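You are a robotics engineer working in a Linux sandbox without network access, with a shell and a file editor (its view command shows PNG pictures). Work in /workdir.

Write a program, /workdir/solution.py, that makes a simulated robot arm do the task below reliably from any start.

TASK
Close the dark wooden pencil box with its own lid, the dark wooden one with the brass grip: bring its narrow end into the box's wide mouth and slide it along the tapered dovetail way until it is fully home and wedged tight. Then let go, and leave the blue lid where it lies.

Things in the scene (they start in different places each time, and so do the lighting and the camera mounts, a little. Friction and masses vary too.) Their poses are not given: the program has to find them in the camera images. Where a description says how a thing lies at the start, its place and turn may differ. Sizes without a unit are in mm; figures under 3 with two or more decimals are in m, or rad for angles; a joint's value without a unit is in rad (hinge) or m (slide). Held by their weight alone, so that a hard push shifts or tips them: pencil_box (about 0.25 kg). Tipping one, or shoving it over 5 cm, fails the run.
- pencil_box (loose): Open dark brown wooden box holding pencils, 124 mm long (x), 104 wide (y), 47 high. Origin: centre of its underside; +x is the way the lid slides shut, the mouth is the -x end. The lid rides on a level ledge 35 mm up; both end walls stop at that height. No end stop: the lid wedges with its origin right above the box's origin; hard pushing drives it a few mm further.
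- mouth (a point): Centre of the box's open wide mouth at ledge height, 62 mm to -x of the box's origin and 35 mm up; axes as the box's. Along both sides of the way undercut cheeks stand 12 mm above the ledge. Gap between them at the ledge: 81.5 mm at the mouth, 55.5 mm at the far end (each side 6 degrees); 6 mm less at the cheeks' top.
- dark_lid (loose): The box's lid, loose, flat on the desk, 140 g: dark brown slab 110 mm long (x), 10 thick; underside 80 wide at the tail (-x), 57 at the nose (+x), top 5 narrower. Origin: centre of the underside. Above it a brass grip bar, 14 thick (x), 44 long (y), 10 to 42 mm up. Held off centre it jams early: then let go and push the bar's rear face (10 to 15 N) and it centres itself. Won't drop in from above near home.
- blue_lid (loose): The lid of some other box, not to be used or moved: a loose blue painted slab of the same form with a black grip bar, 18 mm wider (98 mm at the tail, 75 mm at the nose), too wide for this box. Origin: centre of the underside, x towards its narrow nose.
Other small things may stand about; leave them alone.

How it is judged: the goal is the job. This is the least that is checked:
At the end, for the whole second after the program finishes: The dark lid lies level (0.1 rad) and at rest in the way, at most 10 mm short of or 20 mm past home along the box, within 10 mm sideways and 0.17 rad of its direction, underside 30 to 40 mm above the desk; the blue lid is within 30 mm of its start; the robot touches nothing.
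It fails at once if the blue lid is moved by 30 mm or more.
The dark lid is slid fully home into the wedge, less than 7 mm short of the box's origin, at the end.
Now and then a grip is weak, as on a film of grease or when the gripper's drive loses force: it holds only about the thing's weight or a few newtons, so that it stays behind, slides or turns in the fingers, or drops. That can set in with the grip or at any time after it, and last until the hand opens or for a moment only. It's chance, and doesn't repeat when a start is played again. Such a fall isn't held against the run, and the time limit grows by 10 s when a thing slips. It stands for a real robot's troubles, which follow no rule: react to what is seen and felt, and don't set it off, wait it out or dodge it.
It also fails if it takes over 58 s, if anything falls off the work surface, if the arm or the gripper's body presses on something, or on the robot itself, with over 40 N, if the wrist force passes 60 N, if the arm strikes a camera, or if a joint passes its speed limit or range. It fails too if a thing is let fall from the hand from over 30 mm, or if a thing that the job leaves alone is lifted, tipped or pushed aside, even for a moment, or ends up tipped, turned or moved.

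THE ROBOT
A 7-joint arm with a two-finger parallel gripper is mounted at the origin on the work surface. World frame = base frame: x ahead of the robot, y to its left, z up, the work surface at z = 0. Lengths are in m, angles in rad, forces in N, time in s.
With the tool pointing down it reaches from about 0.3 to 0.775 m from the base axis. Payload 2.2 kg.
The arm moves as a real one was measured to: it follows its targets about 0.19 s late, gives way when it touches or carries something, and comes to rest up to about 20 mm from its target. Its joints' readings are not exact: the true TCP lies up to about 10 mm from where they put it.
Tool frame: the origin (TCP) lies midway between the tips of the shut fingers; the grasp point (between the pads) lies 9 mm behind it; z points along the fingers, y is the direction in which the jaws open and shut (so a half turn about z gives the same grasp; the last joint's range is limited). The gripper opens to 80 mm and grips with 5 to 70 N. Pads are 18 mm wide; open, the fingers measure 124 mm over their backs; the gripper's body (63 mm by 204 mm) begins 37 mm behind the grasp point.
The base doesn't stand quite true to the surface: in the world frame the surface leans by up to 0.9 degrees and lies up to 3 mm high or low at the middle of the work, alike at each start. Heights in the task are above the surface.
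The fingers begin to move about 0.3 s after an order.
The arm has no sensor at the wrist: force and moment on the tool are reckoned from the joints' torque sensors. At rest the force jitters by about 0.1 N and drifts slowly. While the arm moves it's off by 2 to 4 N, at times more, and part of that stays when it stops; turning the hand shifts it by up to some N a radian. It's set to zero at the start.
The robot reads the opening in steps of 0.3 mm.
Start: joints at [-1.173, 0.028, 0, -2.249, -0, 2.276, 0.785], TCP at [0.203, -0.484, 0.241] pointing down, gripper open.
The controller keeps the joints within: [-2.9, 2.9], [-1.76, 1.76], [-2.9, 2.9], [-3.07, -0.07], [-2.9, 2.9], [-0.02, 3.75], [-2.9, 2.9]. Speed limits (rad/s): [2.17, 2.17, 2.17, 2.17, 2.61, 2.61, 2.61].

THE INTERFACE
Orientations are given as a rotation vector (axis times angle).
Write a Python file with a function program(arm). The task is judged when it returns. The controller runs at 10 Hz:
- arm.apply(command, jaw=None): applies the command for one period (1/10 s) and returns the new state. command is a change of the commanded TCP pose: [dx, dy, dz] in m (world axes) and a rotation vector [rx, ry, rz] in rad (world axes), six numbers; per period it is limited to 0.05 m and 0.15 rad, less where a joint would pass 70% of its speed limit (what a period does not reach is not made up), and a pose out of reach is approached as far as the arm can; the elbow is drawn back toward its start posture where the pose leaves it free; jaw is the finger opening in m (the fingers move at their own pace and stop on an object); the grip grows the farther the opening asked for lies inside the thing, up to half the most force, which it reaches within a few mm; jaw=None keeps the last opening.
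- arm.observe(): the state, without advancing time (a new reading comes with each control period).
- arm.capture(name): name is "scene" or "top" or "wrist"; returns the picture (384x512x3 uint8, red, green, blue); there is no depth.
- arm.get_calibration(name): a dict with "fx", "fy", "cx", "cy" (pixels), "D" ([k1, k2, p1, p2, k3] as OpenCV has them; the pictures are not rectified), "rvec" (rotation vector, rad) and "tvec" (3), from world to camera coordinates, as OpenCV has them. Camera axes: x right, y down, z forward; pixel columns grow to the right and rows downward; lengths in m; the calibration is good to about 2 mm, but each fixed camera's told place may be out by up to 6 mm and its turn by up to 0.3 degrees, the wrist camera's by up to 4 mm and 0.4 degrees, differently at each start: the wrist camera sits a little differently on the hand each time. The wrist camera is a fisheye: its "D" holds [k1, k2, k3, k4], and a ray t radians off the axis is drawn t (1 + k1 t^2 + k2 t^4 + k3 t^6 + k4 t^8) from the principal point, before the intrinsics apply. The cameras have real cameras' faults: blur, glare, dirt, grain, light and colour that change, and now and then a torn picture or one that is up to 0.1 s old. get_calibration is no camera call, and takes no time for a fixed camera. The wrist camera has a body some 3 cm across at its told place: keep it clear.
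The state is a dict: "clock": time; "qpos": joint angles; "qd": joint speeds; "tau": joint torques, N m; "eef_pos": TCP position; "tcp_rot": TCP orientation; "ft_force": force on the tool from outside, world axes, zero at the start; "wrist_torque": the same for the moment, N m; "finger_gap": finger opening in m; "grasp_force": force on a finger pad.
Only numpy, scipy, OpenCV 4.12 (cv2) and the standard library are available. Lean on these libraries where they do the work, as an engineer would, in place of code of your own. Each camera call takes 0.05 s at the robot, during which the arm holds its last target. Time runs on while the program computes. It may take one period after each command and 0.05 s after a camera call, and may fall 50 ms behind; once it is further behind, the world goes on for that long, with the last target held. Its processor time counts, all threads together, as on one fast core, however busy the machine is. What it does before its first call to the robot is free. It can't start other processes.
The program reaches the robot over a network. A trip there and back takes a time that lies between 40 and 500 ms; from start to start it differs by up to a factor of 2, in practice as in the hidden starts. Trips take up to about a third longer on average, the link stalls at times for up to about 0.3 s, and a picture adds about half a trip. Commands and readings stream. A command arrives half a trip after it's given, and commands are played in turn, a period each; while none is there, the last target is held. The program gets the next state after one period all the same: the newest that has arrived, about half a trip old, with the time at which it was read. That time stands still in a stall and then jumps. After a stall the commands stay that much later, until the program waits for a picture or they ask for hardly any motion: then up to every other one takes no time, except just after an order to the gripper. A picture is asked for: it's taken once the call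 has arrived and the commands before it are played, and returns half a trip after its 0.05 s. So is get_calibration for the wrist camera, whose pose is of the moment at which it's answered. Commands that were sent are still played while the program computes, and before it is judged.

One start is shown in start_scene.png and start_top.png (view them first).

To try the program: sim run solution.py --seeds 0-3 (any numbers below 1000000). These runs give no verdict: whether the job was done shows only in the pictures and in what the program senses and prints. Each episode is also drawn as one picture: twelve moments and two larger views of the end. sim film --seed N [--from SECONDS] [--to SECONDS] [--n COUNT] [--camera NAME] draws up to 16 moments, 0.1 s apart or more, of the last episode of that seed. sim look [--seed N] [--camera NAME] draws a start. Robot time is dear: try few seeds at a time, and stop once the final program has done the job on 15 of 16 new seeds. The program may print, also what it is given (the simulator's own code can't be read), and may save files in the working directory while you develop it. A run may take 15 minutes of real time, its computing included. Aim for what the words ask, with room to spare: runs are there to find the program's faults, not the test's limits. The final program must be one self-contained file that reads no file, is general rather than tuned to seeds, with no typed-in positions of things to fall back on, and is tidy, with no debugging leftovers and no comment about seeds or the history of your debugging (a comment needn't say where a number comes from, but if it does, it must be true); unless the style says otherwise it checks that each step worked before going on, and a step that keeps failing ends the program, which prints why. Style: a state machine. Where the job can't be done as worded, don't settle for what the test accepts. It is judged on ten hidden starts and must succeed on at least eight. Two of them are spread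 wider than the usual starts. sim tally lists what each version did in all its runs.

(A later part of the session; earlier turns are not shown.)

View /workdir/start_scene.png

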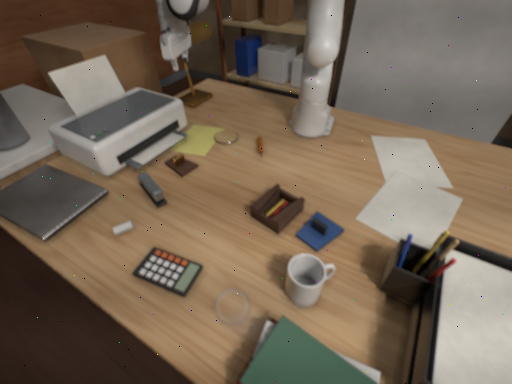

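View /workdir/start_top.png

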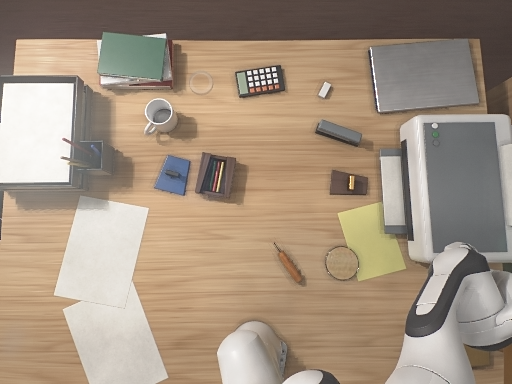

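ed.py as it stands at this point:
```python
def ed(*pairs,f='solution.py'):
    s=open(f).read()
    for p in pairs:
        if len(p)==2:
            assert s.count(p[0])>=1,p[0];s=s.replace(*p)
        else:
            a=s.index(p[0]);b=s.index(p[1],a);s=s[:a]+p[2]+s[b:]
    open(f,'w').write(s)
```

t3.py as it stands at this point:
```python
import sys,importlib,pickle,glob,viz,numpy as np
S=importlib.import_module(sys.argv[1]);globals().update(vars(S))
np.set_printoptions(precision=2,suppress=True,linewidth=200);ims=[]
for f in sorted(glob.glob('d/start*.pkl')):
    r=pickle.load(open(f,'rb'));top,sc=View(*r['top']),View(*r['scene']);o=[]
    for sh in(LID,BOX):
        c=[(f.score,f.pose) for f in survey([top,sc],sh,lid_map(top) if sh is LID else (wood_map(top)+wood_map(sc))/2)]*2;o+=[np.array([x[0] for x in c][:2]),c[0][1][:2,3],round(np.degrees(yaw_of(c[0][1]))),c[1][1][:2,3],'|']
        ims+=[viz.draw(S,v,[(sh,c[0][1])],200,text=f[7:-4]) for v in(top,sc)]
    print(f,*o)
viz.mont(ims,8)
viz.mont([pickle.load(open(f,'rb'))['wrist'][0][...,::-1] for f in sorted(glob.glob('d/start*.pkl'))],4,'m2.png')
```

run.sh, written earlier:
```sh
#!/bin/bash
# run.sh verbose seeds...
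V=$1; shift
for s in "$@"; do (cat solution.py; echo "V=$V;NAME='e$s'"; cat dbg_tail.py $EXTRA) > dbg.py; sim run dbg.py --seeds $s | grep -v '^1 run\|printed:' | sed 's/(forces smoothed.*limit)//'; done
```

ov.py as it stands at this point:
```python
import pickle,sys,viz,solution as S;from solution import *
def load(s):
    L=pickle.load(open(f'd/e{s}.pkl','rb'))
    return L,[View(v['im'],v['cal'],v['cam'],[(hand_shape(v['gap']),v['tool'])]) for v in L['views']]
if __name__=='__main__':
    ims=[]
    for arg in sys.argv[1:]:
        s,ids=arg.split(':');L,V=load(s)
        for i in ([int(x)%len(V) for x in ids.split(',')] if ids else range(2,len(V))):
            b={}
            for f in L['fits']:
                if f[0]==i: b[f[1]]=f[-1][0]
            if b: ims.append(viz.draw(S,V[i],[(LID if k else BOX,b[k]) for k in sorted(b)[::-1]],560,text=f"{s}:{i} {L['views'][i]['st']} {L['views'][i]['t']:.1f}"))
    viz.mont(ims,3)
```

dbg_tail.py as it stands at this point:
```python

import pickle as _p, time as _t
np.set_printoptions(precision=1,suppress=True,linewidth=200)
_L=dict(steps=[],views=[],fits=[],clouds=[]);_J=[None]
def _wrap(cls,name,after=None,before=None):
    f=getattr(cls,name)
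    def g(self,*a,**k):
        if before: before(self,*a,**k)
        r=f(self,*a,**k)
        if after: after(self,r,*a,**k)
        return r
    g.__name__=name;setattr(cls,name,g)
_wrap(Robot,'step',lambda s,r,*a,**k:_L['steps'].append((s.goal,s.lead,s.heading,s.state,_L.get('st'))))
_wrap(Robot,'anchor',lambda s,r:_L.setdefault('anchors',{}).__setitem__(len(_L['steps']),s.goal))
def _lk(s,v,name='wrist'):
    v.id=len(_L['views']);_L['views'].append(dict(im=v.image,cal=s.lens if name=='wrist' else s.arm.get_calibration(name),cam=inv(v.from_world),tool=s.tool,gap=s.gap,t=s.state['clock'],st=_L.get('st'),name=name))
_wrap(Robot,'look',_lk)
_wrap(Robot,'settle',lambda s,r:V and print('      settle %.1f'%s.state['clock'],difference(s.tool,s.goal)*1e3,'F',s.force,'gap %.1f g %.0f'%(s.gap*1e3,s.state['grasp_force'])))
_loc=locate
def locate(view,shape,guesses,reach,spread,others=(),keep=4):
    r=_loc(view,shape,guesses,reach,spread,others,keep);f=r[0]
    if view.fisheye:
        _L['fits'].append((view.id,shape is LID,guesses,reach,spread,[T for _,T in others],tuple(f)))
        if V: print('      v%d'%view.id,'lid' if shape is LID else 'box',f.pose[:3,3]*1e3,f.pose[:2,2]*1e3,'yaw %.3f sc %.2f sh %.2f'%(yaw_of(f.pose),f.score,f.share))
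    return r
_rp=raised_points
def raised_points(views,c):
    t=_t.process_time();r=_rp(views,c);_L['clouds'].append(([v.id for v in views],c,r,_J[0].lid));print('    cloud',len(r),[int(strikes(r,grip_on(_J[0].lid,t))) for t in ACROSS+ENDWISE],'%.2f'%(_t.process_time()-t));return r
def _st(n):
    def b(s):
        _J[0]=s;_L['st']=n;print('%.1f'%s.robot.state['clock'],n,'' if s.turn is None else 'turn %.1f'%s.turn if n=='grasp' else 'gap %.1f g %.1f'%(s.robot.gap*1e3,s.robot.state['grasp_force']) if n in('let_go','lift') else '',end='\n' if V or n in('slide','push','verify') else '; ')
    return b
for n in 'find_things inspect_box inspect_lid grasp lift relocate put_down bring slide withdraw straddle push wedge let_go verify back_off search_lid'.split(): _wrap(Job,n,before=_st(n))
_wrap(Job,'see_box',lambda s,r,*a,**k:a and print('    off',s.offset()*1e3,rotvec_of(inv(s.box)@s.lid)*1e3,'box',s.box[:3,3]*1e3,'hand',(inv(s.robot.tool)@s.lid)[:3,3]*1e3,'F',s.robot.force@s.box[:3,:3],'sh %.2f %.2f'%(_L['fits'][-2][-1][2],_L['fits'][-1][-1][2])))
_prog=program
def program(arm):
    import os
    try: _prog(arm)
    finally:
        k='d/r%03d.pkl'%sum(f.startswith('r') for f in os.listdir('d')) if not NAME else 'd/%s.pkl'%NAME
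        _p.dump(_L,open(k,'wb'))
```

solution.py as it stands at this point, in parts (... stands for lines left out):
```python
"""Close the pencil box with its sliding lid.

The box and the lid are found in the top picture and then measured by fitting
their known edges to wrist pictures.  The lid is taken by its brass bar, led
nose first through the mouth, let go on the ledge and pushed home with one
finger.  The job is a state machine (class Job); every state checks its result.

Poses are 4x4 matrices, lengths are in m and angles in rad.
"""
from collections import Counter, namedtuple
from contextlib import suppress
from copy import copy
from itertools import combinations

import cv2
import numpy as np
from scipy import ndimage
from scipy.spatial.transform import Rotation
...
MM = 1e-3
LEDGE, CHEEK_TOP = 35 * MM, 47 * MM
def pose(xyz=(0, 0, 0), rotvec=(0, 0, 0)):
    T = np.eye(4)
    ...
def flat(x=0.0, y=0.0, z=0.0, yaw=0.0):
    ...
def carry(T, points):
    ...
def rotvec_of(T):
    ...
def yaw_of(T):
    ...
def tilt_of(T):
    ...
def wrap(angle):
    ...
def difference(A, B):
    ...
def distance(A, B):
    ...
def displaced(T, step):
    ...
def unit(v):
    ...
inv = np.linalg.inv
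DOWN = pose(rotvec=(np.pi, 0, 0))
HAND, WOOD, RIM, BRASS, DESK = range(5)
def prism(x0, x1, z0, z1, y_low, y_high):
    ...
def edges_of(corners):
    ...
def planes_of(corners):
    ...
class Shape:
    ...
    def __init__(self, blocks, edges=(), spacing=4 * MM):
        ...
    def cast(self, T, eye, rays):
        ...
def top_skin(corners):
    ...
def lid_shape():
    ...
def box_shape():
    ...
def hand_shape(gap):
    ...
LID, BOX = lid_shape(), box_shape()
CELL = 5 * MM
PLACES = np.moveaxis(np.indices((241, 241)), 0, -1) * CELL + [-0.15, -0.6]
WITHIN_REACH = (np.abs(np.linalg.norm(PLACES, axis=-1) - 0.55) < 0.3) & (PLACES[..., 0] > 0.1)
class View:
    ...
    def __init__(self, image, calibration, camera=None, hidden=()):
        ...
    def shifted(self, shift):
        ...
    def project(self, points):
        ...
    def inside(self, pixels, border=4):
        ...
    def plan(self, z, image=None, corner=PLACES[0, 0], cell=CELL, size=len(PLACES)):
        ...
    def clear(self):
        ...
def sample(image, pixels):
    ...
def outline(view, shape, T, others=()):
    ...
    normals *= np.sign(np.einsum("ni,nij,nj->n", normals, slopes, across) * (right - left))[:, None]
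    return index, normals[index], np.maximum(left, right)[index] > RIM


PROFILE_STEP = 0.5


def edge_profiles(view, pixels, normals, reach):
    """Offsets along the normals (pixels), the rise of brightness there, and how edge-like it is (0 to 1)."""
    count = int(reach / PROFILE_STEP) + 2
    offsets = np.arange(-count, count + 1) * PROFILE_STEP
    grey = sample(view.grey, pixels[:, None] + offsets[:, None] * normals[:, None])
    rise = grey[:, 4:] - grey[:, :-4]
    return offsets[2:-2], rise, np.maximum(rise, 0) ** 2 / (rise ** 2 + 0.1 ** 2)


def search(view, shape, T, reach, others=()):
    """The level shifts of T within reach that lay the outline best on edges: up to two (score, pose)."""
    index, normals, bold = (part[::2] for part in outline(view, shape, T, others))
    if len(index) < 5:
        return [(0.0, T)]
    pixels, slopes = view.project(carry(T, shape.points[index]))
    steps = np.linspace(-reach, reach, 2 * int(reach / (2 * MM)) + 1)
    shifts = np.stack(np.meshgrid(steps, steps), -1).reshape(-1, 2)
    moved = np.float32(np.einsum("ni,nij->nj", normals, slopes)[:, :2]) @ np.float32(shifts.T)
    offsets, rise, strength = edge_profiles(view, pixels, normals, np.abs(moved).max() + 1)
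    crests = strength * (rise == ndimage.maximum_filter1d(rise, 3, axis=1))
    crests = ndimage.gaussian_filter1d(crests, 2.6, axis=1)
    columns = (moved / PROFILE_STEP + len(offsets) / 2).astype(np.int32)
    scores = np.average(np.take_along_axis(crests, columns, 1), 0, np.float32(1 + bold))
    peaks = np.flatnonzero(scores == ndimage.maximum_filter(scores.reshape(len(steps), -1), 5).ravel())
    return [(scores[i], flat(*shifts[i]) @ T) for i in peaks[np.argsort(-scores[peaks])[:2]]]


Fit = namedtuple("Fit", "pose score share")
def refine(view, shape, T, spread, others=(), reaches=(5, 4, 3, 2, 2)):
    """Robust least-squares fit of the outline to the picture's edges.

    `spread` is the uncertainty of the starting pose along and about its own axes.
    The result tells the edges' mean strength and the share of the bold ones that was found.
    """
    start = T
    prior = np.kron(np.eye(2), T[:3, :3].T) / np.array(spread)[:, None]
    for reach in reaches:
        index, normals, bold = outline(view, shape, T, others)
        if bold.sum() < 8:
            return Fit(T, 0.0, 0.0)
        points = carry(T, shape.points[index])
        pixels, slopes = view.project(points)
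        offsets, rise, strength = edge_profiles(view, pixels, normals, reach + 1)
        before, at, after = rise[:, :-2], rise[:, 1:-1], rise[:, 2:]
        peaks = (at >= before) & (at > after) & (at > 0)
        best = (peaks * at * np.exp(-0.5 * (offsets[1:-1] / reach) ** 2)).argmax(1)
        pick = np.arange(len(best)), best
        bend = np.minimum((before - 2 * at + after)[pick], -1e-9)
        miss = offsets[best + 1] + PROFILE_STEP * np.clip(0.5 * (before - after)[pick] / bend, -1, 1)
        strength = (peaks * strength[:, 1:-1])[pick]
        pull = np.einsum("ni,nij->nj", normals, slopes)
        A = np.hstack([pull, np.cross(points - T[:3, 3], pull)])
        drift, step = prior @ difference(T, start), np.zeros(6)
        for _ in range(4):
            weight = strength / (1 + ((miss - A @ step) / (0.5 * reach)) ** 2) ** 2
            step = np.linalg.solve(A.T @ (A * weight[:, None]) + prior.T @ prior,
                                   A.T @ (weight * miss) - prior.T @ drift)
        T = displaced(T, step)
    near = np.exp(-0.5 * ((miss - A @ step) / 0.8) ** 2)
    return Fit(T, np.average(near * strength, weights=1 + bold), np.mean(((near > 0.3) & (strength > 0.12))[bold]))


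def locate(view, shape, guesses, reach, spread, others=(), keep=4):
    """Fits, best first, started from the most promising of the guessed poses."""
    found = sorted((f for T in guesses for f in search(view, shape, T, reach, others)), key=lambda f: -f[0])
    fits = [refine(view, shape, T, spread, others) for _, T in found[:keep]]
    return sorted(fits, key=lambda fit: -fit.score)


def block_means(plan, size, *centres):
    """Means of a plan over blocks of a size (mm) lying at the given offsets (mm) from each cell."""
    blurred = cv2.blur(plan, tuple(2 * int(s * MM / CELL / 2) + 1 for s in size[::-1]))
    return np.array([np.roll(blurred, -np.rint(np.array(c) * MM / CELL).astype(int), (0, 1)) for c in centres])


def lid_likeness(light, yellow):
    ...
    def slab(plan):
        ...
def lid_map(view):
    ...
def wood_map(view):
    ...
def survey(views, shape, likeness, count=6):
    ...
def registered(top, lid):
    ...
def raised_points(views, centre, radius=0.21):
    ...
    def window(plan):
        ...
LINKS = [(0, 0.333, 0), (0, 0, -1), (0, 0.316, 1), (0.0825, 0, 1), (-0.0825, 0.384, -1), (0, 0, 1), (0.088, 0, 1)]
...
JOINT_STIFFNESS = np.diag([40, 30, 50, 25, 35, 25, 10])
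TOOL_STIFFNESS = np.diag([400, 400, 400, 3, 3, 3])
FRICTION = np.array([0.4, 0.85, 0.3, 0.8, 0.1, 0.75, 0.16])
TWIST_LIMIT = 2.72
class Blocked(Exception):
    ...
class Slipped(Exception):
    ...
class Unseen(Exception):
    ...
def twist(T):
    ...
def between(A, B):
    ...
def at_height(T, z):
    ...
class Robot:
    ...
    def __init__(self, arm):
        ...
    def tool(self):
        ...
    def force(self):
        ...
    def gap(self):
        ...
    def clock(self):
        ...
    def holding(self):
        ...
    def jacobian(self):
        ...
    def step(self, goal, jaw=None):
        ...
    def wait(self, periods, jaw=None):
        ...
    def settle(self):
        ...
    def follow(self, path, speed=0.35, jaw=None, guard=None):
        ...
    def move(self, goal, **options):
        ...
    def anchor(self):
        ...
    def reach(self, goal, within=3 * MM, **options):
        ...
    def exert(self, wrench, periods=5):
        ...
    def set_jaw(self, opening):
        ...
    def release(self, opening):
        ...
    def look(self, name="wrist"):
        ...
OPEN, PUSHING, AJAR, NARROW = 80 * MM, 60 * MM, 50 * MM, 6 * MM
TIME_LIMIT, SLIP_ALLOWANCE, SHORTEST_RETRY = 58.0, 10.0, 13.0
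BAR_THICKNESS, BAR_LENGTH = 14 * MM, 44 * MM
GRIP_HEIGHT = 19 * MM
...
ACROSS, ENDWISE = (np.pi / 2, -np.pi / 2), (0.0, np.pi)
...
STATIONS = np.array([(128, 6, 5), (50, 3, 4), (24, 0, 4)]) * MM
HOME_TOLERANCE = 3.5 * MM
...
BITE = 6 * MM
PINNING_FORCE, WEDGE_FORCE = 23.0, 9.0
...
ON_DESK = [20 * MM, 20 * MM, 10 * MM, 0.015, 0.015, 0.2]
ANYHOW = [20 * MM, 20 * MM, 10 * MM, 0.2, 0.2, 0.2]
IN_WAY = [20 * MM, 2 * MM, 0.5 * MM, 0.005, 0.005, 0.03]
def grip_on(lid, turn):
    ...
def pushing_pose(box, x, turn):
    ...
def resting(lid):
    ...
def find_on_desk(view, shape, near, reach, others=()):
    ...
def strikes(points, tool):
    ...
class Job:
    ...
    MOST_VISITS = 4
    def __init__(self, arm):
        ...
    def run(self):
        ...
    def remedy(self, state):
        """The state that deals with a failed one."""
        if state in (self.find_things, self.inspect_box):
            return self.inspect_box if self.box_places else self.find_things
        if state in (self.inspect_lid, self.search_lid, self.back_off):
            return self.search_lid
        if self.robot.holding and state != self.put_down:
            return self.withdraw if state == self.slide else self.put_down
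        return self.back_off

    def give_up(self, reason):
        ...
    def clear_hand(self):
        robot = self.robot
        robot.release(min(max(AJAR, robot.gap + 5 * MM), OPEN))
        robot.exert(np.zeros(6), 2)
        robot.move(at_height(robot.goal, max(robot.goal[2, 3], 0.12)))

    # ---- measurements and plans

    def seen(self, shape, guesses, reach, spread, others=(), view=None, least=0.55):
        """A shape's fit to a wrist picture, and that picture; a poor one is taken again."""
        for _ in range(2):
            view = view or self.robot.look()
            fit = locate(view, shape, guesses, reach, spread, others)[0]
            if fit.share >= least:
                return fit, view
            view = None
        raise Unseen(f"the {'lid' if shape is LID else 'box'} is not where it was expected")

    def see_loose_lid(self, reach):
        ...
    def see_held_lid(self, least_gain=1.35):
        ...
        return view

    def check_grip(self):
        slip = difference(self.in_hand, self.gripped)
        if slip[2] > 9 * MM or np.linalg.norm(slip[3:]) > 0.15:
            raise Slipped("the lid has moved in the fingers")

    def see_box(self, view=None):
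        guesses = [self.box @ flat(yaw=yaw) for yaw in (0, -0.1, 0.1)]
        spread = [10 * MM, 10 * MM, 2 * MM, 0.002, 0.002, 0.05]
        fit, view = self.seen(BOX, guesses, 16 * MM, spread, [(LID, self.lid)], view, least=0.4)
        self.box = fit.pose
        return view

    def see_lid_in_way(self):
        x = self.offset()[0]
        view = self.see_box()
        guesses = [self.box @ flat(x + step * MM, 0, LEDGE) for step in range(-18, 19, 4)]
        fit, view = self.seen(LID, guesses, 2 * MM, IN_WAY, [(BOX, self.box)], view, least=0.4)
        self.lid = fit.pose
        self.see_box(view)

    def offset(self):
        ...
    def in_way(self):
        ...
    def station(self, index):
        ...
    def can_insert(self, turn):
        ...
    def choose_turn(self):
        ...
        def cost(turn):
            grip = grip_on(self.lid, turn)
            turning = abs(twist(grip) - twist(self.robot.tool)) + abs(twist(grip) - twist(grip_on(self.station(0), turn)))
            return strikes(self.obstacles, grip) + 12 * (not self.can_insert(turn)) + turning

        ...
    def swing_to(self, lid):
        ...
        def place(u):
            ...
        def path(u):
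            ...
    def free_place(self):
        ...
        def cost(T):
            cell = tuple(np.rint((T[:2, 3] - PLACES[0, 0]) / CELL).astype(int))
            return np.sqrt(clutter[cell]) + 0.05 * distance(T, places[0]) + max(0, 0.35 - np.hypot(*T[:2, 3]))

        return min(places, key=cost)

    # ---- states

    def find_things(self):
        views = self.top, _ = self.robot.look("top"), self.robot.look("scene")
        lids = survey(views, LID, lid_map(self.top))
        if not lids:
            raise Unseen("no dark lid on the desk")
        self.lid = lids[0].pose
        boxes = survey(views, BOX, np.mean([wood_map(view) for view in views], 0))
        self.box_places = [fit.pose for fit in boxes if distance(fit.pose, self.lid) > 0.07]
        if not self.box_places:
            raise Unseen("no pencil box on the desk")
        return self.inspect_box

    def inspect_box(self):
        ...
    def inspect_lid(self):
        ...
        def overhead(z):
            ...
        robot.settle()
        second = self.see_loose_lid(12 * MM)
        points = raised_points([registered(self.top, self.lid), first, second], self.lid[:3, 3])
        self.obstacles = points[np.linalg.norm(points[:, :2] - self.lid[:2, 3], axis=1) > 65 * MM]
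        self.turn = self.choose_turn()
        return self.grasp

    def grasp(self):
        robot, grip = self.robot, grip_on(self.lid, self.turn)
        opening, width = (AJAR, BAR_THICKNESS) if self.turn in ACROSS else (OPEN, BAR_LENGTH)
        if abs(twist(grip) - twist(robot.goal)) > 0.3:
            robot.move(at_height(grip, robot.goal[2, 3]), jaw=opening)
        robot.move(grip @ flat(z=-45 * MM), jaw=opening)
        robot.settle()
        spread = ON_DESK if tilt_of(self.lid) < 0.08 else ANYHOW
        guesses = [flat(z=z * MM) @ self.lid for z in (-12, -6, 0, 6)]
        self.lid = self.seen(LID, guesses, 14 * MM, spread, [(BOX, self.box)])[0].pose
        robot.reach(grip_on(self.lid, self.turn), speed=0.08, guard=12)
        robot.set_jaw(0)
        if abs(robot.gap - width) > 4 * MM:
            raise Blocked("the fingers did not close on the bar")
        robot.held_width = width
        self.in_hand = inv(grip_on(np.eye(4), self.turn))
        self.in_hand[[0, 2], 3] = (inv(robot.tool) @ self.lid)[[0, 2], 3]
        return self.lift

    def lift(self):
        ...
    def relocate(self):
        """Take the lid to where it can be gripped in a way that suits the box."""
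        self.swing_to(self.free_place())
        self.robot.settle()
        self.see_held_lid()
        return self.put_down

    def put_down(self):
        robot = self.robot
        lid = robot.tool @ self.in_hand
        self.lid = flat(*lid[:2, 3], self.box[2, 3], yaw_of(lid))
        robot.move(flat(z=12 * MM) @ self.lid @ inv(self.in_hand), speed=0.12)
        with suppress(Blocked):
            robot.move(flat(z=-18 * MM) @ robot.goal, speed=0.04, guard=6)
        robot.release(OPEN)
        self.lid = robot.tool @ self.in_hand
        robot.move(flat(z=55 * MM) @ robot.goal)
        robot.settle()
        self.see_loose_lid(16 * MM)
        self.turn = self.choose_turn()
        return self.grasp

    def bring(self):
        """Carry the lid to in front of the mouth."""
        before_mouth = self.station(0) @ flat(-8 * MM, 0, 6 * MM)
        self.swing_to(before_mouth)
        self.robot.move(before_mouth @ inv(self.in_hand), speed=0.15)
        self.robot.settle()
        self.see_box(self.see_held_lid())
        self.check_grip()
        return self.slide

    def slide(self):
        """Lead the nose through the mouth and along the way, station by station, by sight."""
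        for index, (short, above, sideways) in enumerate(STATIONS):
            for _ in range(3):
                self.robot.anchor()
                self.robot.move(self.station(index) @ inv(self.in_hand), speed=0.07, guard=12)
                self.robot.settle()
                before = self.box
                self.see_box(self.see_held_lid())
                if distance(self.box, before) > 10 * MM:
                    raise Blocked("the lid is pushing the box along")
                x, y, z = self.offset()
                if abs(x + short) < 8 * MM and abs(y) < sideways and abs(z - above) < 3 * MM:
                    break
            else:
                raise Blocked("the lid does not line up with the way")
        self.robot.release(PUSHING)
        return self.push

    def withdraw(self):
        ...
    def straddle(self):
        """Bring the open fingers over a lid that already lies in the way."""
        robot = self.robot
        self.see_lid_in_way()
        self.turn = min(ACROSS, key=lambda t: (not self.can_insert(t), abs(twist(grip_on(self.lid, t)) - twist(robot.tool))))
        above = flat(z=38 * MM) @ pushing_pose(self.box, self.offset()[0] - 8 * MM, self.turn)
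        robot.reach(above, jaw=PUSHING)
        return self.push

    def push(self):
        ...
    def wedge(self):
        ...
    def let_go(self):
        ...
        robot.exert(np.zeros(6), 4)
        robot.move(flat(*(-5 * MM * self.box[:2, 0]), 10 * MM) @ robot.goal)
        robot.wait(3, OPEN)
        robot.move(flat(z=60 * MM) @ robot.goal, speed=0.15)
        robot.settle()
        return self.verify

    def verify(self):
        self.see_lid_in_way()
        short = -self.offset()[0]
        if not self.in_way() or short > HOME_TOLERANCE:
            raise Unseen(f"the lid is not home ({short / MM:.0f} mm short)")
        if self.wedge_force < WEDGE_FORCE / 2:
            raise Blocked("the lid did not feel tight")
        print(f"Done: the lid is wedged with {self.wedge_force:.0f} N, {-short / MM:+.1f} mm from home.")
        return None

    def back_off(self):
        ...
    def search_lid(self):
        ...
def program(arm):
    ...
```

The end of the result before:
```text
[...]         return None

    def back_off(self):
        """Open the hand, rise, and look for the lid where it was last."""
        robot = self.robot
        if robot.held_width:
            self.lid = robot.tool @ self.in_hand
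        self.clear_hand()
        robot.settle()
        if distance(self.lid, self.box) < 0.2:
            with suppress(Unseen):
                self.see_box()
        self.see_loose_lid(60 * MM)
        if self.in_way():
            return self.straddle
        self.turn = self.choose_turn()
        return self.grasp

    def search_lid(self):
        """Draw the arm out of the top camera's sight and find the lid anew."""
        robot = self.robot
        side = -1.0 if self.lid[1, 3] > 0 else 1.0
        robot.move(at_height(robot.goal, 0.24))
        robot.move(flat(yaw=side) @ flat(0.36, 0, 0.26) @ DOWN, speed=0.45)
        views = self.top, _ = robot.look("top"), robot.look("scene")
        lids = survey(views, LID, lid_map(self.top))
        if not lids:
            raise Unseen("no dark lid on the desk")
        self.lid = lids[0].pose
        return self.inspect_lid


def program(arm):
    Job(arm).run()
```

```bash
cd /workdir; python3 - <<'E'
from ed import ed
ed(('The box and the lid are found','Poses are 4x4','''The box and the lid are found with the fixed cameras and then measured by fitting
their known edges to wrist pictures.  The lid is taken by its brass bar, led nose
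first through the mouth, let go on the ledge and pushed on with one finger.  To
wedge it, the other fingertip pins the loose box down while the jaws close.
The job is a state machine (class Job); a step that fails leads to its remedy.

'''),
('''            grip = grip_on(self.lid, turn)
            turning = abs(twist(grip) - twist(self.robot.tool)) + abs(twist(grip) - twist(grip_on(self.station(0), turn)))''','''            grip, entry = grip_on(self.lid, turn), grip_on(self.station(0), turn)
            turning = abs(twist(grip) - twist(self.robot.tool)) + abs(twist(grip) - twist(entry))'''),
('''key=lambda t: (not self.can_insert(t), abs(twist''','''key=lambda t: (not self.can_insert(t),
                                               abs(twist'''),
('''        if self.robot.holding and state != self.put_down:
            return self.withdraw if state == self.slide else self.put_down
        return self.back_off''','''        if not self.robot.holding or state == self.put_down:
            return self.back_off
        if state == self.slide:
            return self.withdraw
        over_box = distance(at_height(self.robot.tool, 0), self.box) < 0.12
        return self.relocate if over_box else self.put_down'''),
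('''    def grasp(self):
''','''    def grasp(self):
        """Take a last look from just above the bar, go down and close the fingers on it."""
'''),
('''    def put_down(self):
''','''    def put_down(self):
        """Set the lid level on the desk for a fresh grasp."""
'''),
('''    def verify(self):
''','''    def verify(self):
        """See that the lid, left to itself, is home, and that it took force to get it there."""
'''),
('''    def find_things(self):
''','''    def find_things(self):
        """Find the lid, and the places where the box may be, with the fixed cameras."""
'''))
E
grep -n '^def \|^class ' solution.py | awk -F'[ (:]' '{print $3}' | while read n; do c=$(grep -c "\b$n\b" solution.py); [ $c -lt 2 ] && echo unused $n; done; grep '^def \|^class ' solution.py | sort | uniq -d; awk 'length>120' solution.py; sim run solution.py --seeds 1000-1007 | sed 's/(forces smoothed.*limit)//'
```

```text
unused program
seed 1000: ran (35.75 s, 2.31 s of it while the program computed)
  peaks : {'wrist_N': 25.12, 'joint_speed': 0.43}
  printed:
    Done: the lid is wedged with 15 N, -0.2 mm from home.
seed 1001: ran (49.13 s, 2.42 s of it while the program computed)
  peaks : {'wrist_N': 3.17, 'joint_speed': 0.45}
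  printed:
    16.2 s, lift: the lid has moved in the fingers
    25.0 s, lift: the lid has moved in the fingers
    33.7 s, lift: the lid has moved in the fingers
    42.6 s, lift: the lid has moved in the fingers
    Giving up: 'grasp' keeps failing (lift: the lid has moved in the fingers).
seed 1002: ran (31.95 s, 2.24 s of it while the program computed)
  peaks : {'wrist_N': 24.9, 'joint_speed': 0.51}
  printed:
    Done: the lid is wedged with 15 N, +0.4 mm from home.
seed 1003: ran (33.61 s, 1.95 s of it while the program computed)
  peaks : {'wrist_N': 26.14, 'joint_speed': 0.43}
  printed:
    Done: the lid is wedged with 13 N, +0.7 mm from home.
seed 1004: ran (52.43 s, 2.76 s of it while the program computed)
  peaks : {'wrist_N': 6.81, 'joint_speed': 0.43}
  printed:
    22.9 s, slide: the lid is pushing the box along
    31.7 s, slide: the lid does not line up with the way
    38.0 s, slide: the box is not where it was expected
    40.7 s, withdraw: the box is not where it was expected
    51.1 s, bring: the box is not where it was expected
    Giving up: no time for another try (bring: the box is not where it was expected).
seed 1005: ran (32.02 s, 2.3 s of it while the program computed)
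  peaks : {'wrist_N': 27.06, 'joint_speed': 0.43}
  printed:
    Done: the lid is wedged with 20 N, -0.3 mm from home.
seed 1006: ran (45.8 s, 2.42 s of it while the program computed)
  peaks : {'wrist_N': 31.94, 'joint_speed': 0.54}
  printed:
    Done: the lid is wedged with 19 N, -0.0 mm from home.
seed 1007: ran (33.03 s, 2.33 s of it while the program computed)
  peaks : {'wrist_N': 27.19, 'joint_speed': 0.5}
  printed:
    Done: the lid is wedged with 20 N, -0.3 mm from home.
seed 1000 drawn, picture: /workdir/pics/film_50_1000.png
seed 1001 drawn, picture: /workdir/pics/film_50_1001.png
seed 1002 drawn, picture: /workdir/pics/film_50_1002.png
seed 1003 drawn, picture: /workdir/pics/film_50_1003.png
seed 1004 drawn, picture: /workdir/pics/film_50_1004.png
seed 1005 drawn, picture: /workdir/pics/film_50_1005.png
seed 1006 drawn, picture: /workdir/pics/film_50_1006.png
seed 1007 drawn, picture: /workdir/pics/film_50_1007.png
8 run
```

```bash
cd /workdir; cat > stop.py <<'E'
Job.remedy=lambda s,st:None
E
EXTRA=stop.py ./run.sh 1 1001 1004 | cut -c1-200; python3 ov.py 1001:4,5,6 1004:2,6,7,8,9,10
```

View /workdir/m.png

```text
seed 1001: ran (17.68 s, 1.88 s of it while the program computed)
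  peaks : {'wrist_N': 2.89, 'joint_speed': 0.45}
    0.0 find_things 
    0.3 inspect_box 
          settle 4.5 [  1.2   0.   -4.5  28.4 -13.5  -4. ] F [-1.5 -2.5 -0.6] gap 5.9 g 0
          v2 box [597.  -22.2   0.8] [-1.3  3.4] yaw 0.268 sc 0.58 sh 0.95
          v2 box [597.  -22.2   0.7] [-2.1  5.2] yaw 0.268 sc 0.58 sh 0.95
    4.8 inspect_lid 
          settle 7.0 [ -1.5  -1.8   0.1   3.2 -15.9  -1.8] F [-0.3 -0.3 -1.3] gap 5.9 g 0
          v3 lid [ 359.6 -375.6   -8.7] [5.6 5.2] yaw -2.161 sc 0.68 sh 0.85
          v3 lid [ 359.5 -375.7   -9. ] [10.3  8.8] yaw -2.160 sc 0.68 sh 0.85
          settle 8.7 [-1.4 -2.2 -4.3  2.5 -3.9  0.4] F [-0.3 -0.5 -0. ] gap 5.9 g 0
          v4 lid [ 357.7 -373.7   -8.1] [ 2.8 10.5] yaw -2.161 sc 0.65 sh 0.76
          v4 lid [ 357.8 -373.8   -7.8] [ 4.4 16.4] yaw -2.158 sc 0.66 sh 0.77
          v4 lid [ 358.2 -374.5   -6.3] [ 1.9 32.5] yaw -2.153 sc 0.69 sh 0.80
        cloud 1602 [40, 40, 18, 11] 0.11
    8.9 grasp turn 3.1
          settle 12.3 [-2.3  2.1 -4.8  4.3  3.3 -0.8] F [-1.8 -4.7 -0. ] gap 80.0 g 0
          v5 lid [ 363.2 -375.9   -7.1] [ 0.1 26.7] yaw -2.155 sc 0.60 sh 0.76
          settle 13.9 [ 1.6 -2.4  0.5  0.3  5.1  5.7] F [-1.5 -3.2 -0.7] gap 80.0 g 0
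    14.8 lift gap 43.6 g 35.0
          settle 16.2 [ 0.9 -4.9  0.5 -5.5  9.8 -1.8] F [-1.2 -4.7 -0.7] gap 43.6 g 35
          v6 lid [ 366.5 -377.2   41.7] [ -80.5 -106.9] yaw -2.161 sc 0.62 sh 0.78
    16.4 s, lift: the lid has moved in the fingers
seed 1001 drawn, picture: /workdir/pics/film_51_1001.png
seed 1004: ran (25.69 s, 2.12 s of it while the program computed)
  peaks : {'wrist_N': 2.4, 'joint_speed': 0.43}
    0.0 find_things 
    0.3 inspect_box 
          settle 4.4 [  1.8   0.   -5.4  15.    0.8 -10.9] F [-0.5  4.1  1.9] gap 5.9 g 0
          v2 box [673.1   1.1   4.9] [2.  1.2] yaw -0.068 sc 0.60 sh 0.98
          v2 box [673.1   1.1   4.9] [2.7 2. ] yaw -0.068 sc 0.60 sh 1.00
    4.6 inspect_lid 
          settle 7.4 [ 1.4  2.  -1.3 12.7 44.4  2.5] F [-2.9  2.1  0. ] gap 5.9 g 0
          v3 lid [450.2 242.7  10.1] [-11.   -0.9] yaw -2.845 sc 0.65 sh 0.79
          v3 lid [450.2 242.8  10.1] [-15.4   0. ] yaw -2.844 sc 0.65 sh 0.79
          v3 lid [449.5 242.7  11.5] [  3.4 -49. ] yaw -2.841 sc 0.64 sh 0.76
          settle 9.2 [-0.8  1.3 -4.2 23.2 60.7  4.7] F [-4.4  1.5  0.6] gap 5.9 g 0
          v4 lid [452.5 242.9   6.2] [-15.1  -4.3] yaw -2.844 sc 0.67 sh 0.82
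          v4 lid [452.8 242.8   5.5] [-21.9  -7.1] yaw -2.842 sc 0.67 sh 0.82
        cloud 438 [6, 6, 0, 0] 0.10
    9.4 grasp turn -1.6
          settle 10.7 [-3.3 -1.1 -6.  22.9 54.9  2.7] F [-2.4  3.2  0.9] gap 50.1 g 0
          v5 lid [451.5 245.4   5.1] [-25.5 -14.8] yaw -2.839 sc 0.67 sh 0.82
          settle 12.0 [-1.3 -0.5  2.1  0.  -0.   0. ] F [-3.4  1.7 -0.3] gap 50.1 g 0
    12.9 lift gap 13.9 g 34.9
          settle 14.3 [  4.9  -0.1   2.5 -11.3  -4.7  -3.4] F [-1.7  2.  -1. ] gap 13.9 g 35
          v6 lid [454.2 248.6  63. ] [-25.3 -17.2] yaw -2.842 sc 0.80 sh 0.96
    14.4 bring 
          settle 19.2 [  1.2   0.5  -1.2  47.4 -11.3  19.2] F [-0.  -2.2 -2.2] gap 13.9 g 35
          v7 lid [538.8  12.3  49.6] [ -1.9 -41.6] yaw -0.039 sc 0.69 sh 0.91
          v7 box [675.2   7.3   3.8] [2.5 2.5] yaw -0.057 sc 0.41 sh 0.60
        off [-136.3   -3.7   11.3] [48.8 -8.3 11.8] box [675.2   7.3   3.8] hand [ 3.8  0.  18.5] F [ 0.2 -2.1 -1.3] sh 0.91 0.60
    19.4 slide 
          settle 20.5 [  0.3   1.2   1.3  -6.3   1.8 -16.7] F [-0.7 -1.7 -2.2] gap 13.9 g 35
          v8 lid [546.4  17.3  43.7] [17.6 22.9] yaw -0.062 sc 0.64 sh 0.94
          v8 box [674.9   6.9   4.6] [2.1 3. ] yaw -0.054 sc 0.41 sh 0.59
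        off [-127.5    1.8    6.4] [ -6.2   2.5 -19.6] box [674.9   6.9   4.6] hand [ 3.8  0.  18.5] F [-0.7 -1.7 -2.2] sh 0.94 0.59
          settle 22.7 [-0.1 -0.7  0.1  9.8 -4.3  6.8] F [-0.3 -0.7 -2.1] gap 13.9 g 35
          v9 lid [625.2  10.   42.7] [ -1.5 -22.8] yaw -0.047 sc 0.71 sh 0.92
          v9 box [674.9   5.6   4.2] [2.2 3.7] yaw -0.067 sc 0.32 sh 0.48
        off [-49.9   0.1   3.5] [11.2 -3.7 21.9] box [674.9   5.6   4.2] hand [ 3.8  0.  18.5] F [-0.2 -0.4 -2.1] sh 0.92 0.48
          settle 24.0 [ 0.1  0.5  2.  -9.  -2.  -8.3] F [-0.  -0.8 -0.4] gap 13.9 g 35
          v10 lid [651.2   7.6  41.5] [0.5 8. ] yaw -0.078 sc 0.79 sh 0.90
          v10 box [678.   14.7   0.6] [2.4 3.9] yaw -0.076 sc 0.35 sh 0.72
        off [-26.3  -9.4   5.6] [-10.4  -2.9   0.6] box [678.   14.7   0.6] hand [ 3.8  0.  18.5] F [-0.2 -0.8 -0.7] sh 0.90 0.72
    24.3 s, slide: the lid is pushing the box along
seed 1004 drawn, picture: /workdir/pics/film_52_1004.png
```

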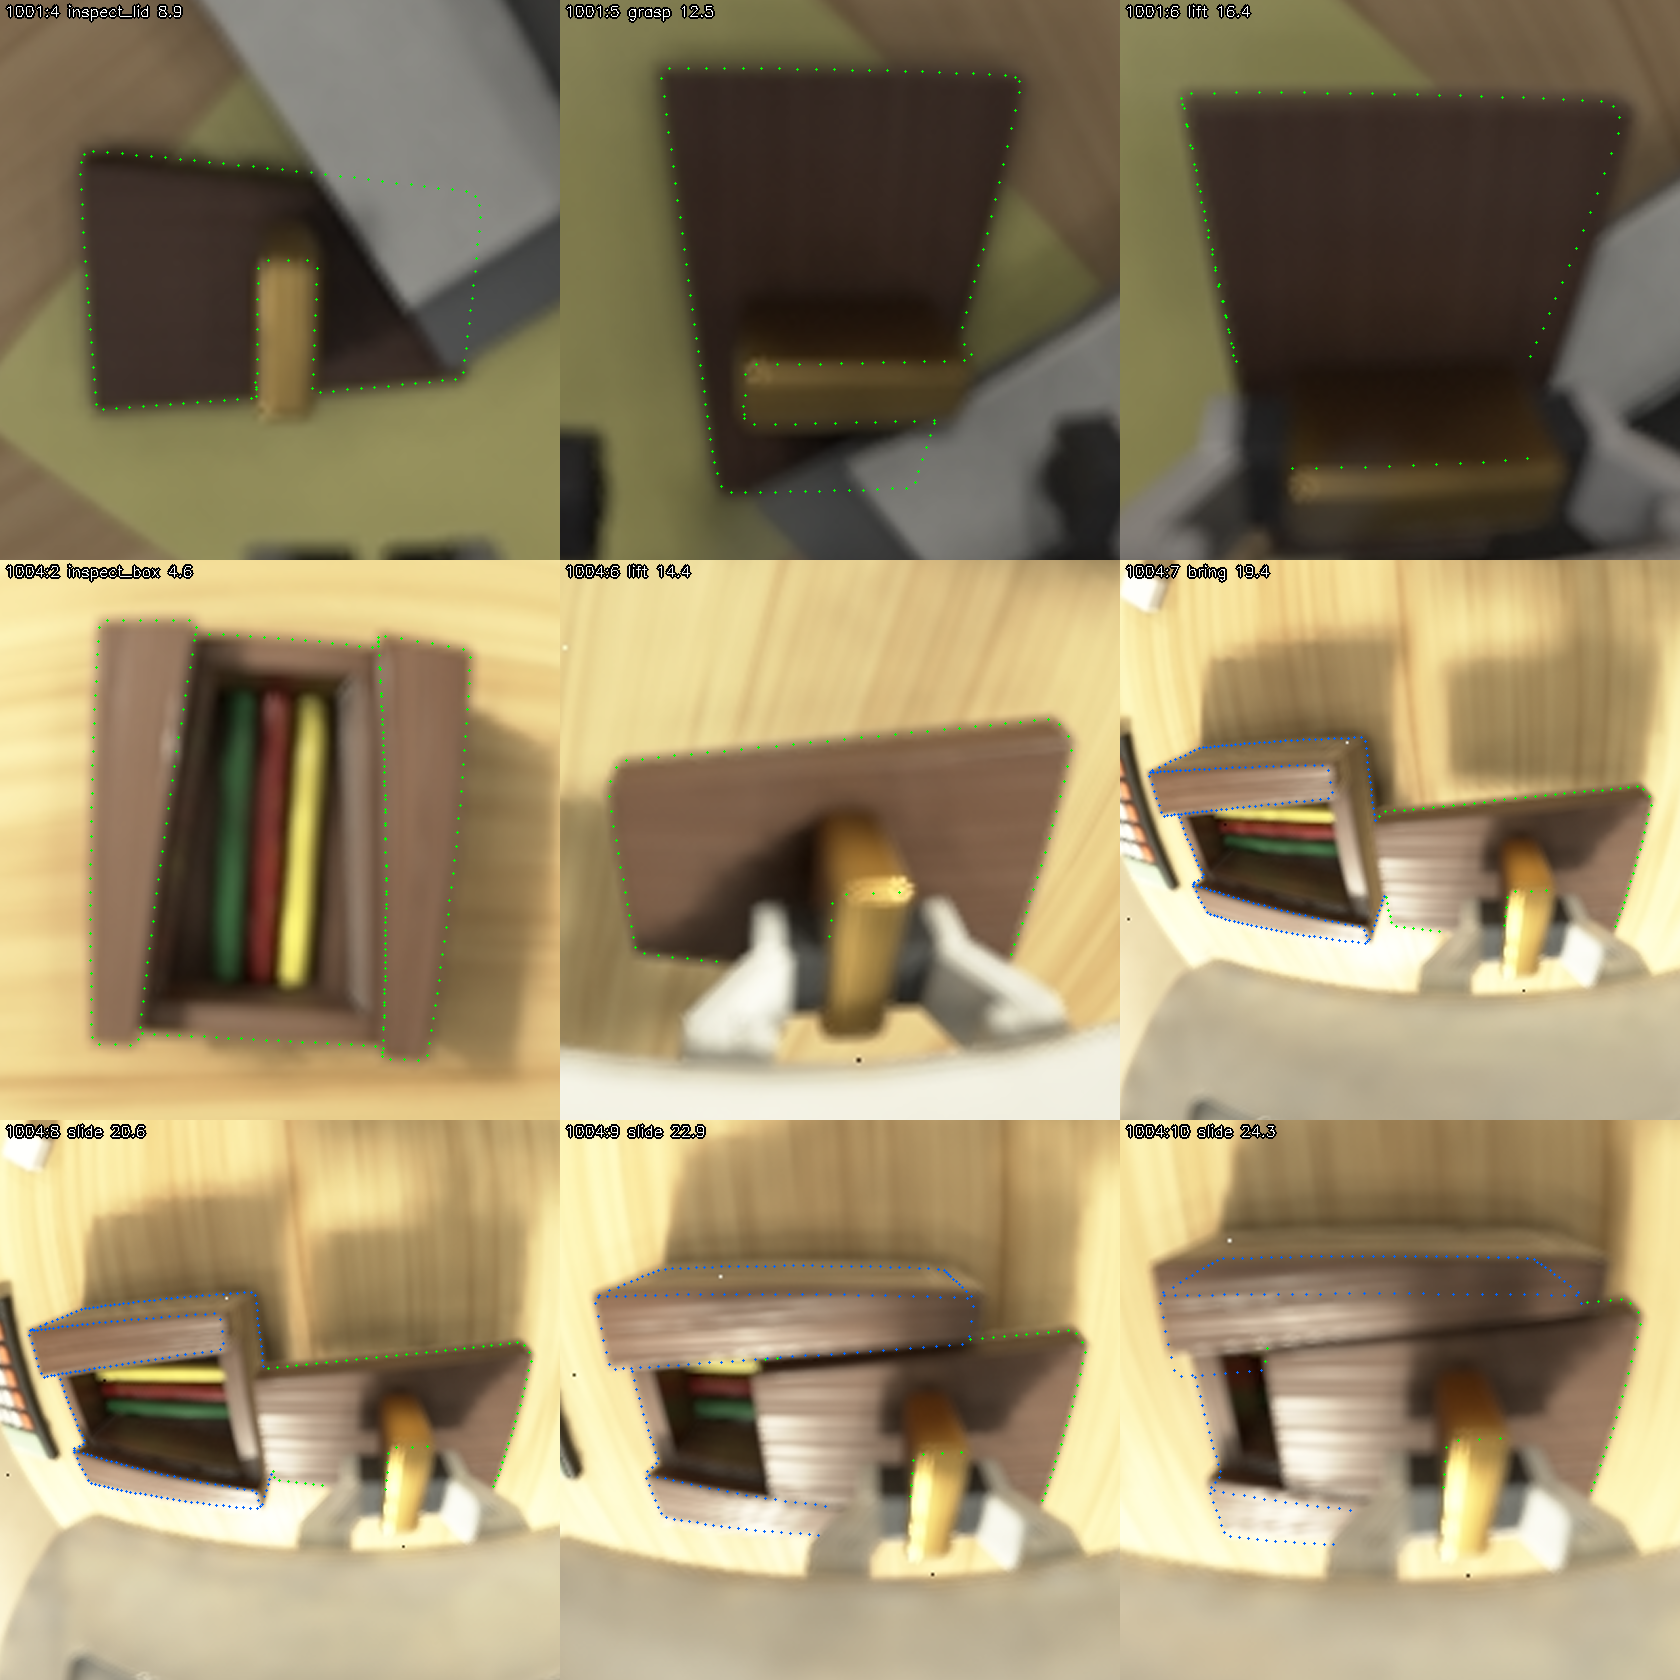

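```bash
cd /workdir; cp solution.py v1.py; python3 - <<'E'
from ed import ed
ed(('def edge_profiles','    count = int(reach','''def edge_profiles(view, pixels, normals, bold, reach):
    """Offsets along the normals (pixels), the rise of brightness there, and how edge-like it is (0 to 1).

    Glare can make either side of a crease the brighter one, so only bold edges must rise the expected way.
    """
'''),
('''    rise = grey[:, 4:] - grey[:, :-4]
''','''    rise = grey[:, 4:] - grey[:, :-4]
    rise[~bold] = np.abs(rise[~bold])
'''),('pixels, normals, np.abs','pixels, normals, bold, np.abs'),('pixels, normals, reach + 1','pixels, normals, bold, reach + 1'))
E
cat > t7.py <<'E'
import sys,pickle,importlib,numpy as np
S=importlib.import_module(sys.argv[1]);globals().update({k:v for k,v in vars(S).items() if k[0]!='_'})
for s in (1,2,3,5,6,7,8,9,10,11,12,13,14,49,58,1004):
    L=pickle.load(open(f'd/e{s}.pkl','rb'));o=[];done=set()
    for i,isl,g,re,sp,ot,(T,sc,sh) in L['fits']:
        if isl or i in done: continue
        done.add(i);v=L['views'][i];V=View(v['im'],v['cal'],v['cam'],[(hand_shape(v['gap']),v['tool'])]);ot=[(LID,x) for x in ot]
        if v['st']=='inspect_box':
            f=find_on_desk(V,BOX,T@flat(.015,-.015,0,1),.036);o.append('%.2f flip %.2f |'%(wrap(yaw_of(f.pose)-yaw_of(T)),locate(V,BOX,[f.pose@flat(yaw=np.pi)],.01,ON_DESK)[0].score/f.score));continue
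        if (s,i)==(1004,10): T=g[0]
        t=refine(V,BOX,T,sp,ot);F=[f.score for f in locate(V,BOX,g,re,sp,ot,keep=6) if distance(f.pose,t.pose)>.004]
        o.append('%.0f/%.1f'%(distance(t.pose,T)*1e3,max(F+[0])/t.score))
    print(s,*o)
E
python3 t7.py v1 > o1 & python3 t7.py solution > o2; wait; cat o1; echo; cat o2; python3 t3.py solution | cut -d'|' -f2 | cut -c1-36 | xargs -n12
```

```text
1 0.00 flip 0.80 | 0/0.7 0/0.9 0/0.7 0/0.6 0/0.8 0/0.7 0/0.6
2 -0.00 flip 0.80 | 0/0.5 0/0.6 0/0.4 0/0.4 0/0.5 0/0.7 0/0.4
3 -0.00 flip 0.71 | 0/0.6 0/0.5 0/0.6 0/0.5 0/0.5 0/0.5 0/0.7 0/0.5 0/0.4 0/0.4 0/0.7 0/0.6 0/0.3
5 -0.00 flip 0.76 | 0/0.3 0/0.6 0/0.6 0/0.6 0/0.4 0/0.6 0/0.6 0/0.5 0/0.4 0/0.4 0/0.6 0/0.7 0/0.5
6 -0.00 flip 0.85 | 0/0.7 0/0.7 0/0.6 0/0.6 0/0.5 0/0.9 0/0.6
7 -0.00 flip 0.74 | 0/0.5 0/0.5 0/0.5 0/0.0 0/0.4 0/0.6 0/0.9 0/0.7
8 0.00 flip 0.70 | 0/0.6 0/0.4 0/0.6 0/0.6 0/0.6 0/0.5 0/0.7 0/0.7
9 -0.00 flip 0.88 | 0/0.5 0/0.5 0/0.2 0/0.4 0/0.6 0/0.7 0/0.6
10 0.00 flip 0.77 | 0/0.5 0/0.5 0/0.4 0/0.5 0/0.6 0/0.6 0/0.5 0/0.5 0/0.7 0/0.6
11 -0.00 flip 0.76 | 0/0.4 1/0.6 0/0.6 0/0.5 0/0.6 0/0.5 0/0.5 0/0.6 0/0.7 0/0.6
12 0.00 flip 0.77 | 0/0.4 0/0.6 0/0.5 0/0.8 0/0.6 0/0.5 0/0.7 0/0.6 0/0.5
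13 -0.00 flip 0.77 | 0/0.8 1/0.7 0/0.4 0/0.4 0/0.6 0/0.5 0/0.6 0/0.6 0/0.3
14 -0.00 flip 0.73 | 0/0.8 0/0.7 0/0.7 0/0.7 0/0.7 0/0.7 0/0.6 0/0.5 0/0.6
49 -0.00 flip 0.77 | 0/0.6 0/0.6 0/0.3 0/0.4 0/0.0 0/0.8 0/0.6
58 -0.00 flip 0.80 | 1/0.5 0/0.6 0/1.0 1/0.6 0/0.4 0/0.5 0/0.6 0/0.4
1004 0.00 flip 0.77 | 0/0.7 1/0.8 1/1.0 3/1.1

1 0.00 flip 0.81 | 0/0.5 0/1.0 0/0.6 0/0.7 0/0.8 0/0.7 0/0.7
2 0.00 flip 0.80 | 1/0.4 1/0.6 0/0.4 0/0.4 0/0.5 1/0.6 0/0.3
3 -0.00 flip 0.73 | 0/0.6 0/0.5 0/0.6 0/0.6 0/0.5 0/0.5 0/0.7 0/0.3 0/0.3 0/0.3 0/0.7 0/0.6 0/0.3
5 -0.00 flip 0.76 | 0/0.9 0/0.8 0/0.6 0/0.5 0/0.5 0/0.5 0/0.6 0/0.5 0/0.5 0/0.5 0/0.6 0/0.7 0/0.4
6 -0.00 flip 0.86 | 0/0.6 0/0.6 0/0.6 0/0.6 1/0.5 1/0.8 0/0.6
7 -0.00 flip 0.75 | 0/0.4 0/0.4 0/0.5 0/0.6 0/0.4 0/0.6 0/1.0 0/0.3
8 0.00 flip 0.72 | 0/0.6 0/0.5 0/0.6 0/0.6 0/0.2 0/0.6 0/0.7 0/0.7
9 -0.00 flip 0.89 | 1/0.7 0/0.7 0/0.5 0/0.5 0/0.6 0/0.8 1/0.7
10 -0.00 flip 0.78 | 0/0.5 1/0.5 0/0.6 1/0.5 1/0.5 0/0.6 0/0.5 0/0.5 0/0.7 0/0.7
11 0.00 flip 0.77 | 0/0.7 1/0.5 1/0.5 1/0.6 1/0.5 0/0.6 0/0.5 0/0.6 0/0.7 1/0.5
12 0.00 flip 0.78 | 0/0.4 2/0.7 0/0.6 1/0.8 0/0.6 0/0.5 0/0.7 0/0.0 0/0.7
13 -0.00 flip 0.77 | 0/0.8 1/0.6 0/0.6 1/0.8 1/0.7 0/0.6 0/0.6 0/0.6 0/0.4
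14 -0.00 flip 0.75 | 1/0.7 0/0.7 0/0.7 0/0.6 0/0.8 1/0.7 0/0.6 0/0.6 0/0.6
49 -0.00 flip 0.78 | 0/0.5 0/0.6 0/0.5 0/0.4 0/0.6 3/0.7 0/0.6
58 -0.00 flip 0.80 | 2/0.9 1/0.9 0/1.0 1/0.8 0/0.5 0/0.5 0/0.6 0/0.3
1004 0.00 flip 0.78 | 0/0.7 2/0.8 4/0.7 3/0.9
[1.81 0.97] [0.7 0.04] 14 [0.43 0. [1.73 1.02] [0.69 0.15] -17
[0.47 0 [1.8 0.81] [0.52 0.05] 1 [0.54 0.2 [1.85 0.85] [
0.64 -0.15] -7 [ 0.39 [1.9 0.84] [ 0.67 -0.03] -18 [
0.4 [1.81 0.83] [0.69 0.07] -10 [ 0.49 [2.05 0.9 ] [
0.52 -0.1 ] -4 [ 0.54 [1.6 0.94] [ 0.69 -0.04] 5
[0.4 0 [1.98 0.95] [0.6 0.06] -8 [0.38 0. [1.83 0.74] [
0.62 -0.07] -17 [ 0.6 [1.85 1. ] [ 0.58 -0.06] 13
[ 0.84 [1.82 0.91] [ 0.7 -0.01] 7 [0.46 0 [2.09 0.88]
[ 0.53 -0.08] -13 [ 0.8 [1.62 0.92] [0.61 0.02] 17 [0.53
0. [1.96 1. ] [0.49 0.05] -11 [0.62 0 [1.87 0.94] [
0.51 -0.05] -8 [0.6 0 [1.74 0.98] [ 0.71 -0.08] -7 [0.62
[1.51 0.93] [0.62 0.05] 5 [ 0.53 -0 [1.7 0.9] [0.61 0.08]
10 [ 0.81 -0. [1.99 0.82] [0.7 0.1] 5 [0.35 0.29]
```

```bash
cd /workdir; cp v1.py solution.py; python3 - <<'E'
from ed import ed
ed(('def block_means','''def track(view, shape, guesses, reach, spread, others=(), jump=10 * MM):
    """Fit a shape that is expected at the first guess; a fit a `jump` away must be clearly better to win."""
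    expected = carry(guesses[0], shape.points)

    def merit(fit):
        moved = np.linalg.norm(carry(fit.pose, shape.points) - expected, axis=1).max()
        return fit.score / (1 + 0.4 * min(moved / jump, 1) ** 2)

    return max([refine(view, shape, guesses[0], spread, others, reaches=(3, 2, 2)),
                *locate(view, shape, guesses[:1], min(reach, 4 * MM), spread, others),
                *locate(view, shape, guesses, reach, spread, others)], key=merit)


def block_means'''),
('view=None, least=0.55):','view=None, least=0.55, jump=10 * MM):'),
('fit = locate(view, shape, guesses, reach, spread, others)[0]\n            if fit.share >= least','fit = track(view, shape, guesses, reach, spread, others, jump)\n            if fit.share >= least'),
('def see_box(self, view=None):','def see_box(self, view=None, jump=20 * MM):'),
('[(LID, self.lid)], view, least=0.4)','[(LID, self.lid)], view, least=0.3, jump=jump)'),
('''                self.see_box(self.see_held_lid())
                if distance''','''                self.see_box(self.see_held_lid(), jump=8 * MM)
                if distance'''),
('for step in range(-18, 19, 4)]','for step in sorted(range(-20, 21, 4), key=abs)]'),
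('[(BOX, self.box)], view, least=0.4)','[(BOX, self.box)], view, least=0.4, jump=0.04)'),
('for z in (-12, -6, 0, 6)]','for z in (0, -12, -6, 6)]'),
('14 * MM, spread, [(BOX, self.box)])[0]','14 * MM, spread, [(BOX, self.box)], jump=20 * MM)[0]'),
)
ed(('''_loc=locate
def locate(view,shape,guesses,reach,spread,others=(),keep=4):
    r=_loc(view,shape,guesses,reach,spread,others,keep);f=r[0]
    if view.fisheye:''','''_loc=locate;_tr=track
def track(view,shape,guesses,reach,spread,others=(),jump=.01):
    _L['q']=1;f=_tr(view,shape,guesses,reach,spread,others,jump);_L['q']=0;_log(view,shape,guesses,reach,spread,others,[f]);return f
def locate(view,shape,guesses,reach,spread,others=(),keep=4):
    return _log(view,shape,guesses,reach,spread,others,_loc(view,shape,guesses,reach,spread,others,keep))
def _log(view,shape,guesses,reach,spread,others,r):
    f=r[0]
    if view.fisheye and not _L.get('q'):'''),f='dbg_tail.py')
E
./run.sh 0 1001 1004 | cut -c1-200
```

```text
seed 1001: ran (48.27 s, 2.77 s of it while the program computed)
  peaks : {'wrist_N': 29.49, 'joint_speed': 0.46}
    0.0 find_things ; 0.3 inspect_box ; 4.8 inspect_lid ;     cloud 1626 [40, 40, 7, 0] 0.11
    8.8 grasp turn 3.1; 14.8 lift gap 43.6 g 35.0; 16.4 relocate ; 20.4 put_down ; 24.1 grasp turn 1.6; 29.1 lift gap 13.9 g 35.0; 30.6 bring ;     off [-138.5   -3.     8.2] [  9.1   5.5 -31.8] box [
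    32.3 slide 
        off [-128.2   -0.8    6.3] [-0.3  0.9  7.2] box [597.2 -16.2   1.2] hand [ 1.5 -0.  17.5] F [-0.9 -5.7 -2.1] sh 0.89 0.90
        off [-49.6   0.6   2. ] [ 4.  -3.4 10. ] box [598.4 -18.4   1.4] hand [ 1.5 -0.  17.5] F [-2.1 -4.7 -1.4] sh 0.95 0.91
        off [-23.5   1.4   0.1] [ 0.6 -1.1 -6.2] box [598.4 -19.4   1.6] hand [ 1.5  0.  17.5] F [-2.4 -5.4 -1.3] sh 0.88 0.94
    38.0 push 
        off [-23.3   0.8  -0.3] [ -0.3  -1.3 -11.2] box [598.3 -19.3   1.5] hand [ 1.5 -1.2 18.8] F [-2.2 -4.6 -0. ] sh 0.72 1.00
        off [-6.6  1.4 -0.3] [-0.8 -2.4 -4. ] box [598.9 -19.9   1.5] hand [ 21.7 -23.3  26.4] F [-2.8 -6.   1.3] sh 0.85 0.98
    41.0 wedge ; 44.0 let_go gap 49.8 g 21.8; 46.6 verify 
        off [-0.7  1.9  0.3] [ 0.5 -0.   2.8] box [602.8 -25.   -0.1] hand [ 16.4 -13.6  86.7] F [-2.2 -4.9 -0.6] sh 1.00 0.97
    Done: the lid is wedged with 18 N, -0.7 mm from home.
seed 1001 drawn, picture: /workdir/pics/film_53_1001.png
seed 1004: ran (35.24 s, 2.48 s of it while the program computed)
  peaks : {'wrist_N': 25.18, 'joint_speed': 0.43}
    0.0 find_things ; 0.3 inspect_box ; 4.6 inspect_lid ;     cloud 438 [6, 6, 0, 0] 0.11
    9.2 grasp turn -1.6; 12.8 lift gap 13.9 g 34.9; 14.3 bring ;     off [-136.1   -3.6   11.3] [48.8 -7.7 11.8] box [675.   7.   4.] hand [ 3.8  0.  18.7] F [-0.2 -1.7 -1.3] sh 0.91 0.60
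    19.5 slide 
        off [-128.4   -0.1    7.2] [ -6.2   2.7 -12.1] box [675.7   7.6   4.1] hand [ 3.8  0.  18.7] F [-0.4 -1.7 -1.9] sh 0.93 0.58
        off [-50.1   0.8   4. ] [11.3 -3.5  9.2] box [675.9   6.3   3.1] hand [ 3.8  0.  18.7] F [-0.4 -0.6 -2.3] sh 0.92 0.41
        off [-23.1   1.2   1.5] [-11.8  -2.1  -3.9] box [674.7   4.7   4.9] hand [ 3.8 -0.  18.7] F [-0.7 -1.7  0.3] sh 0.90 0.45
    25.5 push 
        off [-22.6   2.6  -0.2] [ 0.2 -2.  -0.6] box [674.1   4.2   5.6] hand [ 3.5  0.6 19.3] F [-0.1 -1.5 -0.4] sh 0.86 0.56
        off [-5.4 -1.2 -0. ] [ 0.1 -1.1 -0.5] box [674.    1.4   6.6] hand [24.1 23.7 24.3] F [0.5 0.5 0.5] sh 0.97 0.98
    28.3 wedge ; 31.2 let_go gap 49.5 g 17.9; 33.7 verify 
        off [-0.2  1.3 -0.1] [ -0.3  -1.4 -13.9] box [676.5   1.2   6.7] hand [18.5 14.3 85.5] F [ 0.2 -1.  -0.9] sh 1.00 1.00
    Done: the lid is wedged with 13 N, -0.2 mm from home.
seed 1004 drawn, picture: /workdir/pics/film_54_1004.png
```

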